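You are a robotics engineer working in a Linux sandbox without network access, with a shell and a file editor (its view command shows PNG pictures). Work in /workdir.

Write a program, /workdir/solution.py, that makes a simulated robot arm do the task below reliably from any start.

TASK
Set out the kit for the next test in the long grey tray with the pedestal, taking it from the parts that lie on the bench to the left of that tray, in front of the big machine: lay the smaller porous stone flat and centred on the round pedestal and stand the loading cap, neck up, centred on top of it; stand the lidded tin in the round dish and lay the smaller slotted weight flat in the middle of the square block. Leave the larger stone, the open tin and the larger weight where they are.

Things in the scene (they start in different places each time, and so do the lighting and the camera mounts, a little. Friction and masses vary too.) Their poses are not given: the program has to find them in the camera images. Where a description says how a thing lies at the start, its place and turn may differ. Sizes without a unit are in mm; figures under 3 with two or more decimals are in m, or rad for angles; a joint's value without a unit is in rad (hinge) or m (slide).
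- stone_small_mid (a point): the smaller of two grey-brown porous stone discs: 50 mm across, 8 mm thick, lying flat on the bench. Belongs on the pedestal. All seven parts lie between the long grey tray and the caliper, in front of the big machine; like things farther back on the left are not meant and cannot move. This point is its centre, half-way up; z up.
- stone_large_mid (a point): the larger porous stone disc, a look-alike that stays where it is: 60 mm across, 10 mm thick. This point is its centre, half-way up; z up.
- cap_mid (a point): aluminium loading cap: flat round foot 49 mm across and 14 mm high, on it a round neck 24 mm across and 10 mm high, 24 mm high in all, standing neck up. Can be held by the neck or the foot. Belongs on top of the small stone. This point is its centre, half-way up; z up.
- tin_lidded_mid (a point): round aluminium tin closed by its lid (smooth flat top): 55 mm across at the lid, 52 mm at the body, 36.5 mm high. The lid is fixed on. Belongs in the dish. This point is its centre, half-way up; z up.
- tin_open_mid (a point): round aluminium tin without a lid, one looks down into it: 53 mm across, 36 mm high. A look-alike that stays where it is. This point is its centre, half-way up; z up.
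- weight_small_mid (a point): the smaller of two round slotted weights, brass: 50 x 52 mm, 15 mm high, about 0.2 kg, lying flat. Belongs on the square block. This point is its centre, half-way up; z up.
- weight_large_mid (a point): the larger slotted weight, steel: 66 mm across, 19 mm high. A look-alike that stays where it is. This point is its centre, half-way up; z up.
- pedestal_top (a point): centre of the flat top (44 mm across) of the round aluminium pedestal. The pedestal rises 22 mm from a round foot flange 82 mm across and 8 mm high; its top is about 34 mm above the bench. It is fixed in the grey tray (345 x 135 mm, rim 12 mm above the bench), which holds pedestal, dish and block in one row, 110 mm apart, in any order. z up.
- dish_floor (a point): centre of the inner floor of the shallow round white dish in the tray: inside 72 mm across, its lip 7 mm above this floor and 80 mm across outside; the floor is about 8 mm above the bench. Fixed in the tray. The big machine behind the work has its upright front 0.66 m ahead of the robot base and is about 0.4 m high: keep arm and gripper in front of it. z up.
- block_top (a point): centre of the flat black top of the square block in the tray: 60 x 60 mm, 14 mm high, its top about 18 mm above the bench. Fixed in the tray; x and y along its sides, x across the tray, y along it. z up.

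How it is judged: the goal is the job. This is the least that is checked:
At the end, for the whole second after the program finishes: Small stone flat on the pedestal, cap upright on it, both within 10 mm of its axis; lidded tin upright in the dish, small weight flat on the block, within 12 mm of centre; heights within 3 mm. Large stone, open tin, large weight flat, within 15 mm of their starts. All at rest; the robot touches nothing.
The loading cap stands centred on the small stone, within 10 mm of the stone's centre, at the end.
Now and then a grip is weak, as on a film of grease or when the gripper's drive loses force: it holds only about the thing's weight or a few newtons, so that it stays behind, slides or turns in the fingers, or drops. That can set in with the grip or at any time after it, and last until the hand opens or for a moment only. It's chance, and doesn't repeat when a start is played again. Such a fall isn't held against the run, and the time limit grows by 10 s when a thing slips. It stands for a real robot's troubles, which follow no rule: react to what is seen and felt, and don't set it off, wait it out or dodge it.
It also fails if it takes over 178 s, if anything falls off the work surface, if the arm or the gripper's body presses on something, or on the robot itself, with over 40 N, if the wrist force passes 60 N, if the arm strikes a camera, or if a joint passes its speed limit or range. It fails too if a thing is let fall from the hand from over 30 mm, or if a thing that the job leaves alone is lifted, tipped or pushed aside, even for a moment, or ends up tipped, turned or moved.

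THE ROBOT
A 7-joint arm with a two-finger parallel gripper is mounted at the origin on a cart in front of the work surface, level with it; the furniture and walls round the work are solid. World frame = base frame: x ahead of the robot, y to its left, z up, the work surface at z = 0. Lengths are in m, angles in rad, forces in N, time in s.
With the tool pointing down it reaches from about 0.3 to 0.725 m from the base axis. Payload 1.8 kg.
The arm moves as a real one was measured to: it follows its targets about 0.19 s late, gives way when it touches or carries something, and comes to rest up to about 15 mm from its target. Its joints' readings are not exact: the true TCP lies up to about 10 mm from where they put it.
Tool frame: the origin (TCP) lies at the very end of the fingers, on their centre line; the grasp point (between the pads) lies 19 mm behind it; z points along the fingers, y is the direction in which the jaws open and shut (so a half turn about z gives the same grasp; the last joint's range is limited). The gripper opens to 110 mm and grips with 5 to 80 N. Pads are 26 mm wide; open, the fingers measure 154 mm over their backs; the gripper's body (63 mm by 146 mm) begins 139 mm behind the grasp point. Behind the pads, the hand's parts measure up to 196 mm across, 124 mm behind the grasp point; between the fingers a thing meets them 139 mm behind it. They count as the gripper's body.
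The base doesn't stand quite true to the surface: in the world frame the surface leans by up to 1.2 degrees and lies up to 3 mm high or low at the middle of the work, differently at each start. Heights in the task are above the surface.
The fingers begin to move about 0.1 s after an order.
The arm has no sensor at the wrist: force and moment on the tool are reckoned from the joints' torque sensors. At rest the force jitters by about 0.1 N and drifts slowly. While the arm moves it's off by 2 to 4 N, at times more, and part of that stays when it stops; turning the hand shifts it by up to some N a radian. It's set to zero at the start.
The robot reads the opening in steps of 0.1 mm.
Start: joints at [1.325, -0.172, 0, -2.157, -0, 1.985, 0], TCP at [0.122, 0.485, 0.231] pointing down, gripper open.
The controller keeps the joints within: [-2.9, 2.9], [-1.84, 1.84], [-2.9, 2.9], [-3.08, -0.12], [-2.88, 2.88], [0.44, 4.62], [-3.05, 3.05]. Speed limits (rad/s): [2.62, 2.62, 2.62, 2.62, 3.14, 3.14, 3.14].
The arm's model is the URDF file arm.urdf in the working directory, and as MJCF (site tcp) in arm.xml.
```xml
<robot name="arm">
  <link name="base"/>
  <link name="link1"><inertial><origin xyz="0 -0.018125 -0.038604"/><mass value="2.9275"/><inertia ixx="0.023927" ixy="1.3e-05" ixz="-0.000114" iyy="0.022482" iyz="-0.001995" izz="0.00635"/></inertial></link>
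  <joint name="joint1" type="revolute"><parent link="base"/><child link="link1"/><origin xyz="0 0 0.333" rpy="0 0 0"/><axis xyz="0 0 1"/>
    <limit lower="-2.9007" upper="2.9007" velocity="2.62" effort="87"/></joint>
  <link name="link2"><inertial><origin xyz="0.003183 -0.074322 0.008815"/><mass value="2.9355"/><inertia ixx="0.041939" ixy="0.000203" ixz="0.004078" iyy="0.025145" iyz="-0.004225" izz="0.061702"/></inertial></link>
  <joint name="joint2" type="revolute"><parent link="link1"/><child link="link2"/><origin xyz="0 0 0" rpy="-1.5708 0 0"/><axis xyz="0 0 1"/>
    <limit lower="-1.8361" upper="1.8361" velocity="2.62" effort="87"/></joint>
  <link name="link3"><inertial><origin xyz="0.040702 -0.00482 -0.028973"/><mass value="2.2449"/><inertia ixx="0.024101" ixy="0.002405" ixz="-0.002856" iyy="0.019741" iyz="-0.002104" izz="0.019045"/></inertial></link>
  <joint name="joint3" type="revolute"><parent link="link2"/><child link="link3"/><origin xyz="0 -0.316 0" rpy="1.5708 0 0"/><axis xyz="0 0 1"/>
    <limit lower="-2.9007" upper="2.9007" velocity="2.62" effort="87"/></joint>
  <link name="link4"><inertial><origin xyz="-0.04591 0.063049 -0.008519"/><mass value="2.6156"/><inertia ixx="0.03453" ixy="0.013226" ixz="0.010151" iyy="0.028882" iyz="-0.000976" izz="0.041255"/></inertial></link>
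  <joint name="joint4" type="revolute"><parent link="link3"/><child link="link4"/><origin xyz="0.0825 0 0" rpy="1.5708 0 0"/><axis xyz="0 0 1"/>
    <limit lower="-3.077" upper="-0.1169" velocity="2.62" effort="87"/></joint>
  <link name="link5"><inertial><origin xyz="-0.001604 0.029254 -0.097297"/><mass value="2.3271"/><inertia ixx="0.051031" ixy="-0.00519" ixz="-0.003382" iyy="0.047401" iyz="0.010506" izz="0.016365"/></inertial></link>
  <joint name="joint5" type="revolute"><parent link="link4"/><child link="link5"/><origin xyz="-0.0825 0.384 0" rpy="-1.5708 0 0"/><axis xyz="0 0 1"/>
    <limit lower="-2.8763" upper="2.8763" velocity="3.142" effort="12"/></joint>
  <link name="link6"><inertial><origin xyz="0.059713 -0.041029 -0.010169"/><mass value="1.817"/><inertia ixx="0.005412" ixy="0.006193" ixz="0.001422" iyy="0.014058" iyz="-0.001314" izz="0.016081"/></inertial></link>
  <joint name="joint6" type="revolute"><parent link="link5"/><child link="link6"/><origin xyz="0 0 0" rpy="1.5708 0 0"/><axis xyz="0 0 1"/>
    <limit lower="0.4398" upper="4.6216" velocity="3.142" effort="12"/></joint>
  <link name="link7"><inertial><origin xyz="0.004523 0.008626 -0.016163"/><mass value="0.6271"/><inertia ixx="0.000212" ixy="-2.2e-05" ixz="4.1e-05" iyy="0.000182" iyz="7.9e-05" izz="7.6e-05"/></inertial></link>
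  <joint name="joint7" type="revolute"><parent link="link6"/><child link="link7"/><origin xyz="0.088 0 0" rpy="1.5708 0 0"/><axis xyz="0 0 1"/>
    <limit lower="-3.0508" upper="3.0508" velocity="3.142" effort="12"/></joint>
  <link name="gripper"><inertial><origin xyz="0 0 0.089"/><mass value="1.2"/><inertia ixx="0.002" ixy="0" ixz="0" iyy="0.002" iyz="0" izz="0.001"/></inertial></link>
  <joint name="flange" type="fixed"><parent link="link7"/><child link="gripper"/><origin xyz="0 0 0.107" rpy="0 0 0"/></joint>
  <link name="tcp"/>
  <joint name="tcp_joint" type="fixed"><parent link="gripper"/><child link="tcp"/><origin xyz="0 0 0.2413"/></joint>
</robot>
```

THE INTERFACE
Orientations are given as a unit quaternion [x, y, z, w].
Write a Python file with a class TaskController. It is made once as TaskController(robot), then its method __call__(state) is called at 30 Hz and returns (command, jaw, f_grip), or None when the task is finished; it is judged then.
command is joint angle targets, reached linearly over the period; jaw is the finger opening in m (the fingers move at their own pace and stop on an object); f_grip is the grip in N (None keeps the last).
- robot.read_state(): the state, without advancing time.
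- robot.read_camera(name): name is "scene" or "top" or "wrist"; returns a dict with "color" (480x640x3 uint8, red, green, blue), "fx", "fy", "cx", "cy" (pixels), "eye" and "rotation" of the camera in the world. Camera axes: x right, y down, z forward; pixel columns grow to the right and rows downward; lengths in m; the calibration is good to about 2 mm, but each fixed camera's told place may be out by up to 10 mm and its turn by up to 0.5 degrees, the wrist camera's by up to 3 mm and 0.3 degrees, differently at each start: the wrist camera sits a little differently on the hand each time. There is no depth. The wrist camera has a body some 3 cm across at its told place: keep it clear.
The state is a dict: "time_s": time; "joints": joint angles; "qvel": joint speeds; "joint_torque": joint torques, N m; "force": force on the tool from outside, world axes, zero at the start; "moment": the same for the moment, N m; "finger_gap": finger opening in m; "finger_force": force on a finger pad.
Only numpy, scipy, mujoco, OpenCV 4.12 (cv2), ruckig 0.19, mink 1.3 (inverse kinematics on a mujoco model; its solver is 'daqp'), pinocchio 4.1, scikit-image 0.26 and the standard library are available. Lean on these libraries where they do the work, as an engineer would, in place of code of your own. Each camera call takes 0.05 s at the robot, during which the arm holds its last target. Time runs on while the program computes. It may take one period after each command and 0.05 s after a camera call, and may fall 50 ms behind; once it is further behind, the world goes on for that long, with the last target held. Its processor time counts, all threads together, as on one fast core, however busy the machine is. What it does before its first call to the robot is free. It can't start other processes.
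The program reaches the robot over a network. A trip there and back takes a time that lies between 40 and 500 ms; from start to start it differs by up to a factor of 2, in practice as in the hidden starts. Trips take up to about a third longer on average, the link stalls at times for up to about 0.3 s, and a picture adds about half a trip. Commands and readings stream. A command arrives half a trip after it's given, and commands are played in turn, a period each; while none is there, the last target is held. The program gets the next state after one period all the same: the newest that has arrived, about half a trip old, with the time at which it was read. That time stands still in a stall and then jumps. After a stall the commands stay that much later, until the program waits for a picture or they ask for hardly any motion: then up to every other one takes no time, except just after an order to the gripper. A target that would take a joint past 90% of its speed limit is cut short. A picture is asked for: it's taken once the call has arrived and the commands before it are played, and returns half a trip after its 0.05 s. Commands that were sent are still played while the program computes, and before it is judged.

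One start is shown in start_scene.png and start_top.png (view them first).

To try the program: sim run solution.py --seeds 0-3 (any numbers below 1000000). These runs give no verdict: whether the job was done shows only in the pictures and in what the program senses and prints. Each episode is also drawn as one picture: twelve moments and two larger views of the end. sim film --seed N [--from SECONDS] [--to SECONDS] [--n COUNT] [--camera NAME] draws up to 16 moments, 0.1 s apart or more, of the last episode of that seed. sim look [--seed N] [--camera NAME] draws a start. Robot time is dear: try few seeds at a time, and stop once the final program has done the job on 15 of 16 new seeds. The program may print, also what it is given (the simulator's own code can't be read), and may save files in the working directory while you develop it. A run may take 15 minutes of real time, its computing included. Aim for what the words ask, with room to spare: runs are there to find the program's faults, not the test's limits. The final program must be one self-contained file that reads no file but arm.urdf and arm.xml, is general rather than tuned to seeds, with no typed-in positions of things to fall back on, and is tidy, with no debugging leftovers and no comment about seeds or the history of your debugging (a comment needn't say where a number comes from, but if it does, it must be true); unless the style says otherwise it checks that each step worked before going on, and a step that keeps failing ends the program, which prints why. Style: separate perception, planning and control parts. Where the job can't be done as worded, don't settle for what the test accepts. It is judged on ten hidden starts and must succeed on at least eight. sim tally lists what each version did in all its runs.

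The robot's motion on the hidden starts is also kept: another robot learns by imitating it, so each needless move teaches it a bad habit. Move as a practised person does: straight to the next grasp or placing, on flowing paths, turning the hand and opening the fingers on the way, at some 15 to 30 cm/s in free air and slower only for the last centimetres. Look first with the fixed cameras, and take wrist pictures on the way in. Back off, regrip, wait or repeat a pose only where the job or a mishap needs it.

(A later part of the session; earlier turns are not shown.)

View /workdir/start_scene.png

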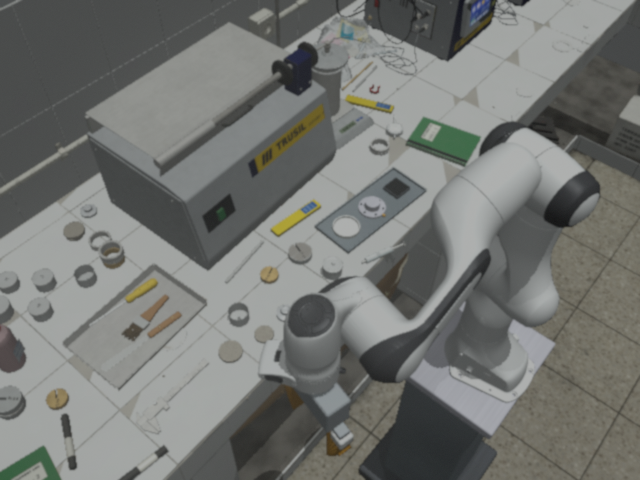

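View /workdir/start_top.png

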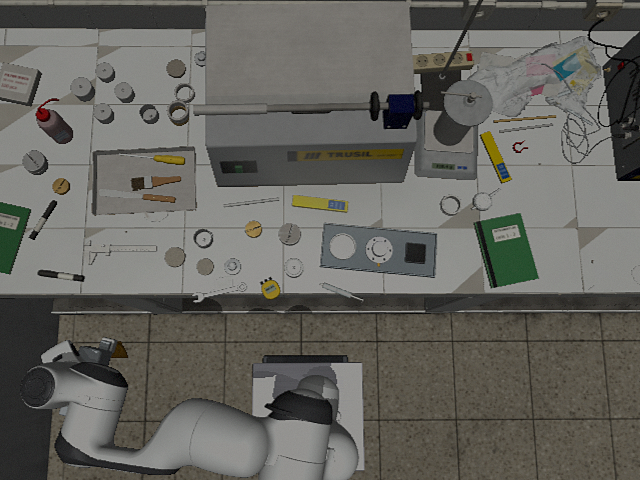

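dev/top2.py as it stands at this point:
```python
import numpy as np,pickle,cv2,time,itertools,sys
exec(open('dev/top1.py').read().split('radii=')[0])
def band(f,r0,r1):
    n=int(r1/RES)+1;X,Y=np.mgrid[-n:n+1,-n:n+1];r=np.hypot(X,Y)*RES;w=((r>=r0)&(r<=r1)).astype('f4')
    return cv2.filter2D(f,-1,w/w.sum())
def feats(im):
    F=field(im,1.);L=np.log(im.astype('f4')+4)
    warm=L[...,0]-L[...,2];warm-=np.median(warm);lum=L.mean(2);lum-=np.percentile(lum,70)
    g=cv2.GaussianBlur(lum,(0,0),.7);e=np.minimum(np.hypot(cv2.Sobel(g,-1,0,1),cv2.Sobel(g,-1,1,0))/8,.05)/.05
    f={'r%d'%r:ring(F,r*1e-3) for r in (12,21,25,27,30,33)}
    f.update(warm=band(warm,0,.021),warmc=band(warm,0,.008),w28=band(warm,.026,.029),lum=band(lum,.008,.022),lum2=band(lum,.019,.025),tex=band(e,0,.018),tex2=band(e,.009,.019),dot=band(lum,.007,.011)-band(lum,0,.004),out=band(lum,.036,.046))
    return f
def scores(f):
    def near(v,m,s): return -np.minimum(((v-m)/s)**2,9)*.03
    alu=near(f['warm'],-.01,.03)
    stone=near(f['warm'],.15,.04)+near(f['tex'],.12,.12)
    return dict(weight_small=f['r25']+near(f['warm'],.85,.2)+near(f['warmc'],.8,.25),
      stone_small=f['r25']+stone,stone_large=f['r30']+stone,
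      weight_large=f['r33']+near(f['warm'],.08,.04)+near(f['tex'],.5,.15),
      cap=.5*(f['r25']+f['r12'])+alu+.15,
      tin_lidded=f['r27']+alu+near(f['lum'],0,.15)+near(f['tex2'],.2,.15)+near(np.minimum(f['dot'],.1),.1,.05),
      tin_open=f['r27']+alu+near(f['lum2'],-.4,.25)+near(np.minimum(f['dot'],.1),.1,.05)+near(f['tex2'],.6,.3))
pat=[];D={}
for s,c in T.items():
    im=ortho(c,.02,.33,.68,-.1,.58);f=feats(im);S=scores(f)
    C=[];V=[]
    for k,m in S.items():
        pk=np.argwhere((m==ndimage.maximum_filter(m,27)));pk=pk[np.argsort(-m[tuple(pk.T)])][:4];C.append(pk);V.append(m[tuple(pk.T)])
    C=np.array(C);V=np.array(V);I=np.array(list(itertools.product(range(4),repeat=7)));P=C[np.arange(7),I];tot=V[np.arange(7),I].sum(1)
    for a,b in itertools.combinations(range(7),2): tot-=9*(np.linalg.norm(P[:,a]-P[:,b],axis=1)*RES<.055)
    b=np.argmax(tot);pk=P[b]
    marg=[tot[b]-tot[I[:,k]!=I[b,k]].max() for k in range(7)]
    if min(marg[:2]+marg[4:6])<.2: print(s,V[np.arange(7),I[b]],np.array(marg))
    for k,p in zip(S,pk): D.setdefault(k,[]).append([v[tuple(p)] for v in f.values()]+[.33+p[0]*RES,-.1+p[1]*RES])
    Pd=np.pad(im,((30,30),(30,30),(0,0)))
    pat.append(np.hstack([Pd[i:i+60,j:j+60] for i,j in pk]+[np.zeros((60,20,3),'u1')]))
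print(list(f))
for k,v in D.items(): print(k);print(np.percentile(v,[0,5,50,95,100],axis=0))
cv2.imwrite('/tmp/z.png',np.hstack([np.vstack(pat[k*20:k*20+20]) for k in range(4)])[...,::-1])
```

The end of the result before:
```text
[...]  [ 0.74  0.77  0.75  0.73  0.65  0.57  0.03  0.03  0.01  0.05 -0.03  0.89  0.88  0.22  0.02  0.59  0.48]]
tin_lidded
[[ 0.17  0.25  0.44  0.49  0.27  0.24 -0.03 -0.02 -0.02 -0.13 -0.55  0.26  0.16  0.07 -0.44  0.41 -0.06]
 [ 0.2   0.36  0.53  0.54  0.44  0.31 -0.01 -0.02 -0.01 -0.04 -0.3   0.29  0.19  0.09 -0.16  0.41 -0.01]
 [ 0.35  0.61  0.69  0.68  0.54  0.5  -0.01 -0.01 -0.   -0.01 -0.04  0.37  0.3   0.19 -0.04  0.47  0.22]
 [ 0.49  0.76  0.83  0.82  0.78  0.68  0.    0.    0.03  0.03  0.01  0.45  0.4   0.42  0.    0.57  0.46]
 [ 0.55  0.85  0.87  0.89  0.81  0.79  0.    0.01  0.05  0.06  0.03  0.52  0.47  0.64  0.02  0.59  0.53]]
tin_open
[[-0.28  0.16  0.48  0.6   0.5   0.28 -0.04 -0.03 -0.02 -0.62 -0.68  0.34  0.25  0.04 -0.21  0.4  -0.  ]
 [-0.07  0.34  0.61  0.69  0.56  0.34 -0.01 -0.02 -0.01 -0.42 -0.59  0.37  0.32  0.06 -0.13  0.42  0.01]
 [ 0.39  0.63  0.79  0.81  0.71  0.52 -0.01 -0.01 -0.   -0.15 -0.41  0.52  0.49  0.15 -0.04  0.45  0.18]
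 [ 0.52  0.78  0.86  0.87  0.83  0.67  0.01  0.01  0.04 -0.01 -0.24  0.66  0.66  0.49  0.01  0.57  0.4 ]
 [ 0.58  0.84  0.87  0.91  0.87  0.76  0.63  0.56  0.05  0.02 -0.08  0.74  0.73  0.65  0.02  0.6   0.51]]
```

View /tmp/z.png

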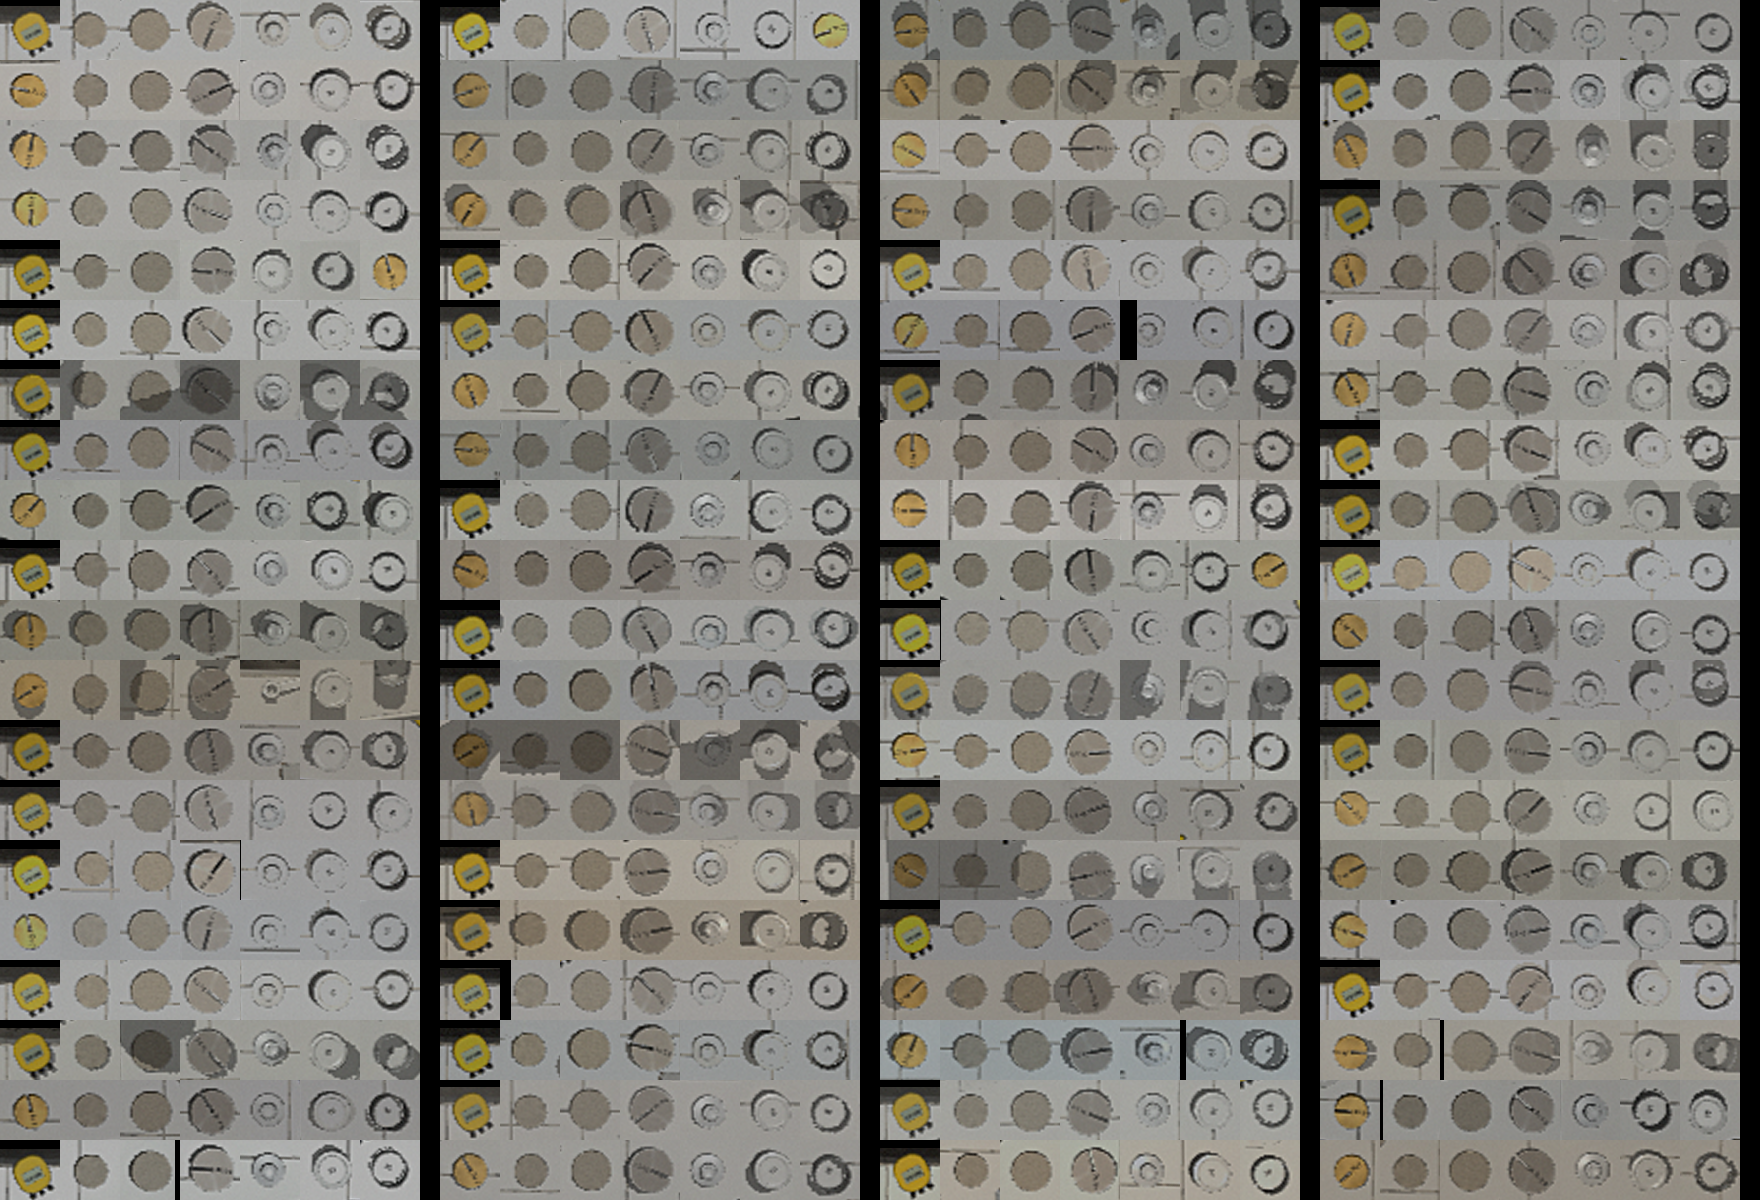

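```bash
cd /workdir; python - <<'E'
s=open('dev/top2.py').read()
a=s.index('def feats');b=s.index('pat=[]')
new='''
def feats(im):
    F=field(im,1.);L=np.log(im.astype('f4')+4)
    warm=L[...,0]-L[...,2];warm-=np.median(warm);lum=L.mean(2);lum-=np.percentile(lum,70)
    g=cv2.GaussianBlur(lum,(0,0),.7);e=np.minimum(np.hypot(cv2.Sobel(g,-1,0,1),cv2.Sobel(g,-1,1,0))/8,.05)/.05
    f={'r%d'%r:ring(F,r*1e-3) for r in (12,25,27,30,33)}
    br=np.clip(1.5-np.abs(warm-.68)/.25,0,1)
    f.update(warm=band(warm,0,.021),brass=band(br,0,.022),w28=band(warm,.026,.029)/np.maximum(band(warm,0,.021),.05),lum=band(lum,.008,.018),
      rim=band(lum,.021,.026)-band(lum,.008,.018),tex=band(e,0,.018),tex2=band(e,.009,.022),dot=band(lum,.007,.011)-band(lum,0,.004),lo=band(lum,.016,.024)-band(lum,.034,.044))
    return f
def scores(f):
    def near(v,m,s): return -np.minimum(((v-m)/s)**2,16)*.03
    def within(v,a,b,s): return near(v,np.clip(v,a,b),s)
    alu=within(f['warm'],-.035,.005,.02)
    stone=within(f['warm'],.1,.2,.02)+within(f['tex'],0,.25,.08)
    tin=alu+within(f['dot'],.1,1,.04)
    return dict(weight_small=f['r25']+f['brass']-.9,
      stone_small=f['r25']+stone+within(f['w28'],-1,.2,.2),stone_large=f['r30']+stone+within(f['w28'],.8,2,.2),
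      weight_large=f['r33']+within(f['warm'],.04,.13,.02)+within(f['tex'],.45,.6,.08),
      cap=.4*f['r25']+.6*f['r12']+alu+.15+within(f['dot'],-1,0,.08)+within(f['tex2'],.55,1,.1),
      tin_lidded=f['r27']+tin+within(f['lum'],-.05,1,.15)+within(f['tex2'],0,.4,.1)+within(f['rim'],-.05,1,.06),
      tin_open=f['r27']+tin+within(f['lum']+f['rim'],-1,-.3,.1)+within(f['tex2'],.45,1,.1))
'''
s=s[:a]+new+s[b:]
s=s.replace("<.2: print","<.15: print")
open('dev/top2.py','w').write(s)
E
python dev/top2.py
```

View /tmp/z.png

```text
100 [0.6  0.73 0.74 0.67 0.68 0.6  0.8 ] [0.45 0.53 0.47 0.54 0.1  0.38 0.33]
102 [0.72 0.77 0.76 0.51 0.65 0.51 0.72] [0.65 0.7  0.58 0.33 0.07 0.13 0.28]
104 [0.75 0.75 0.85 0.7  0.68 0.57 0.84] [0.71 0.91 0.91 0.49 0.07 0.19 0.19]
107 [0.8  0.75 0.77 0.66 0.73 0.51 0.85] [0.75 0.67 0.54 0.27 0.11 0.22 0.33]
108 [0.81 0.86 0.75 0.76 0.73 0.47 0.84] [0.76 0.75 0.48 0.39 0.11 0.11 0.15]
110 [0.78 0.8  0.74 0.77 0.68 0.67 0.75] [0.71 0.66 0.53 0.7  0.1  0.29 0.29]
111 [0.8  0.76 0.65 0.62 0.63 0.66 0.64] [0.75 0.47 0.47 0.57 0.02 0.31 0.01]
113 [0.49 0.73 0.66 0.64 0.71 0.65 0.81] [0.41 0.71 0.4  0.48 0.13 0.19 0.19]
117 [0.77 0.75 0.78 0.62 0.74 0.7  0.82] [0.68 0.52 0.52 0.54 0.15 0.21 0.21]
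121 [0.81 0.76 0.76 0.66 0.67 0.69 0.81] [0.67 0.49 0.58 0.63 0.07 0.26 0.26]
122 [0.72 0.8  0.77 0.74 0.74 0.74 0.82] [0.52 0.78 0.54 0.71 0.13 0.46 0.35]
128 [0.7  0.67 0.69 0.77 0.66 0.73 0.84] [0.62 0.64 0.47 0.77 0.14 0.3  0.3 ]
129 [0.82 0.73 0.75 0.67 0.67 0.49 0.75] [0.76 0.62 0.58 0.46 0.06 0.2  0.39]
131 [0.75 0.8  0.85 0.63 0.72 0.52 0.75] [0.69 0.82 0.65 0.39 0.13 0.22 0.35]
132 [0.8  0.69 0.83 0.62 0.64 0.8  0.72] [0.78 0.62 0.57 0.57 0.04 0.23 0.14]
135 [0.68 0.75 0.81 0.75 0.63 0.69 0.81] [0.58 0.65 0.65 0.69 0.05 0.25 0.18]
138 [0.68 0.59 0.7  0.73 0.74 0.61 0.85] [0.43 0.47 0.54 0.65 0.13 0.24 0.24]
140 [0.79 0.76 0.75 0.7  0.57 0.59 0.8 ] [0.76 0.59 0.52 0.12 0.04 0.19 0.35]
145 [0.81 0.78 0.67 0.62 0.68 0.61 0.86] [0.74 0.7  0.7  0.47 0.12 0.2  0.2 ]
150 [0.59 0.67 0.63 0.66 0.69 0.68 0.8 ] [0.51 0.5  0.44 0.55 0.11 0.38 0.27]
151 [0.71 0.67 0.71 0.66 0.6  0.57 0.6 ] [0.46 0.42 0.47 0.52 0.01 0.16 0.19]
154 [0.82 0.73 0.65 0.57 0.71 0.74 0.68] [0.85 0.7  0.39 0.05 0.11 0.28 0.23]
155 [0.6  0.65 0.66 0.69 0.69 0.59 0.87] [0.52 0.45 0.46 0.36 0.07 0.28 0.39]
156 [0.83 0.6  0.63 0.65 0.58 0.68 0.78] [0.75 0.38 0.38 0.13 0.   0.29 0.19]
159 [0.72 0.72 0.78 0.66 0.76 0.63 0.86] [0.64 0.61 0.61 0.76 0.11 0.17 0.17]
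160 [0.57 0.69 0.72 0.65 0.71 0.52 0.86] [0.43 0.5  0.48 0.27 0.11 0.29 0.29]
162 [0.8  0.79 0.75 0.75 0.64 0.59 0.75] [0.74 0.55 0.55 0.2  0.05 0.14 0.14]
163 [0.76 0.73 0.8  0.78 0.7  0.67 0.76] [0.7  0.68 0.62 0.8  0.11 0.41 0.36]
165 [0.8  0.75 0.81 0.65 0.67 0.6  0.73] [0.58 0.62 0.61 0.46 0.07 0.29 0.29]
169 [0.31 0.53 0.7  0.51 0.6  0.58 0.83] [0.11 0.3  0.31 0.21 0.   0.31 0.4 ]
170 [0.84 0.66 0.68 0.75 0.71 0.76 0.86] [0.79 0.64 0.49 0.71 0.08 0.23 0.23]
171 [0.58 0.77 0.75 0.75 0.73 0.6  0.81] [0.48 0.67 0.52 0.71 0.14 0.25 0.37]
173 [0.72 0.67 0.76 0.76 0.75 0.7  0.85] [0.38 0.75 0.57 0.62 0.14 0.11 0.11]
174 [0.78 0.79 0.74 0.73 0.76 0.7  0.82] [0.71 0.68 0.6  0.69 0.15 0.24 0.24]
177 [0.74 0.75 0.67 0.57 0.71 0.65 0.82] [0.17 0.61 0.45 0.66 0.11 0.23 0.14]
179 [0.87 0.74 0.79 0.7  0.73 0.67 0.73] [0.78 0.66 0.63 0.67 0.14 0.33 0.33]
['r12', 'r25', 'r27', 'r30', 'r33', 'warm', 'brass', 'w28', 'lum', 'rim', 'tex', 'tex2', 'dot', 'lo']
weight_small
[[-0.32  0.66  0.6   0.37  0.15  0.39  0.42 -0.04 -0.77 -0.25  0.49  0.46 -0.15 -0.43  0.4  -0.05]
 [-0.19  0.69  0.69  0.51  0.25  0.47  0.68 -0.02 -0.37 -0.19  0.51  0.47 -0.09 -0.39  0.42 -0.01]
 [-0.1   0.76  0.76  0.68  0.42  0.57  0.91  0.05 -0.3  -0.08  0.57  0.54  0.2  -0.3   0.48  0.18]
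 [ 0.06  0.82  0.85  0.81  0.56  0.64  0.94  0.19 -0.22 -0.02  0.63  0.59  0.41 -0.22  0.58  0.4 ]
 [ 0.17  0.84  0.87  0.83  0.62  0.66  0.96  0.25 -0.17 -0.    0.67  0.62  0.55 -0.19  0.61  0.49]]
stone_small
[[-0.18  0.59  0.55  0.42 -0.01  0.09 -0.   -0.15 -0.73 -0.15  0.17  0.28 -0.02 -0.47  0.4  -0.07]
 [-0.13  0.65  0.62  0.46  0.18  0.1  -0.   -0.08 -0.36 -0.13  0.19  0.32 -0.01 -0.42  0.42 -0.04]
 [-0.05  0.74  0.76  0.64  0.35  0.12  0.    0.01 -0.31 -0.05  0.23  0.36 -0.   -0.32  0.47  0.2 ]
 [ 0.06  0.82  0.88  0.79  0.5   0.19  0.    0.19 -0.19  0.03  0.26  0.39  0.01 -0.21  0.56  0.39]
 [ 0.1   0.86  0.9   0.84  0.64  0.24  0.    0.29 -0.16  0.06  0.35  0.5   0.01 -0.16  0.58  0.48]]
stone_large
[[-0.24  0.25  0.42  0.63  0.49  0.09 -0.    0.71 -0.78 -0.1   0.15  0.16 -0.07 -0.45  0.41 -0.06]
 [-0.19  0.31  0.46  0.66  0.62  0.1  -0.    0.77 -0.36 -0.03  0.17  0.17 -0.02 -0.35  0.41  0.01]
 [-0.1   0.47  0.6   0.75  0.76  0.12 -0.    0.93 -0.31 -0.    0.2   0.2  -0.01 -0.28  0.47  0.17]
 [ 0.03  0.57  0.71  0.83  0.87  0.18  0.    1.06 -0.19  0.01  0.25  0.29  0.   -0.17  0.57  0.5 ]
 [ 0.11  0.61  0.73  0.85  0.91  0.23  0.    1.12 -0.16  0.07  0.4   0.39  0.01 -0.15  0.59  0.54]]
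weight_large
[[-0.32 -0.05  0.05  0.36  0.51  0.03 -0.    0.56 -0.76 -0.    0.45  0.31 -0.12 -0.31  0.4   0.  ]
 [-0.27 -0.02  0.16  0.39  0.59  0.04 -0.    0.76 -0.41  0.    0.48  0.36 -0.09 -0.27  0.41  0.02]
 [-0.16  0.11  0.27  0.53  0.69  0.06  0.    1.03 -0.35  0.03  0.53  0.4   0.21 -0.19  0.48  0.28]
 [ 0.01  0.18  0.35  0.64  0.79  0.11  0.    1.11 -0.2   0.05  0.56  0.43  0.55 -0.05  0.57  0.44]
 [ 0.04  0.29  0.45  0.69  0.8   0.16  0.    1.14 -0.1   0.08  0.59  0.48  0.78  0.    0.58  0.53]]
cap
[[ 0.44  0.2   0.09  0.01 -0.04 -0.05 -0.   -0.39 -0.52 -0.13  0.61  0.61 -0.48 -0.3   0.38 -0.08]
 [ 0.5   0.39  0.39  0.21  0.08 -0.04 -0.   -0.25 -0.26 -0.04  0.65  0.65 -0.39 -0.17  0.41 -0.03]
 [ 0.61  0.55  0.52  0.42  0.3  -0.03  0.   -0.1  -0.18  0.06  0.77  0.72 -0.19 -0.07  0.48  0.17]
 [ 0.71  0.7   0.69  0.58  0.42  0.02  0.    0.2  -0.1   0.13  0.86  0.82 -0.   -0.03  0.58  0.43]
 [ 0.74  0.75  0.72  0.65  0.5   0.03  0.08  7.23 -0.07  0.19  0.92  0.88  0.06  0.14  0.62  0.48]]
tin_lidded
[[ 0.17  0.44  0.49  0.27  0.26 -0.03 -0.   -0.49 -0.04 -0.13  0.26  0.2   0.06 -0.03  0.41 -0.06]
 [ 0.19  0.54  0.52  0.42  0.32 -0.02 -0.   -0.25 -0.01 -0.1   0.29  0.22  0.08 -0.01  0.41 -0.01]
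 [ 0.35  0.68  0.65  0.51  0.49 -0.01  0.   -0.09 -0.   -0.06  0.38  0.37  0.18  0.05  0.47  0.22]
 [ 0.53  0.8   0.77  0.65  0.68  0.    0.    0.71  0.05 -0.02  0.49  0.49  0.44  0.2   0.57  0.46]
 [ 0.69  0.84  0.86  0.81  0.79  0.    0.    0.99  0.06  0.01  0.53  0.56  0.57  0.38  0.59  0.53]]
tin_open
[[-0.28  0.48  0.6   0.5   0.25 -0.04 -0.   -0.49 -0.61 -0.76  0.31  0.35  0.06 -0.44  0.4  -0.  ]
 [-0.04  0.55  0.7   0.56  0.34 -0.01 -0.   -0.28 -0.42 -0.71  0.35  0.43  0.09 -0.35  0.42  0.01]
 [ 0.39  0.8   0.82  0.72  0.56 -0.01  0.   -0.07 -0.07 -0.4   0.5   0.56  0.17 -0.25  0.45  0.17]
 [ 0.51  0.86  0.87  0.84  0.67  0.01  0.    0.74  0.03 -0.04  0.67  0.73  0.5  -0.15  0.57  0.41]
 [ 0.58  0.87  0.9   0.87  0.76  0.02  0.    0.88  0.07  0.09  0.74  0.75  0.65 -0.05  0.6   0.51]]
```

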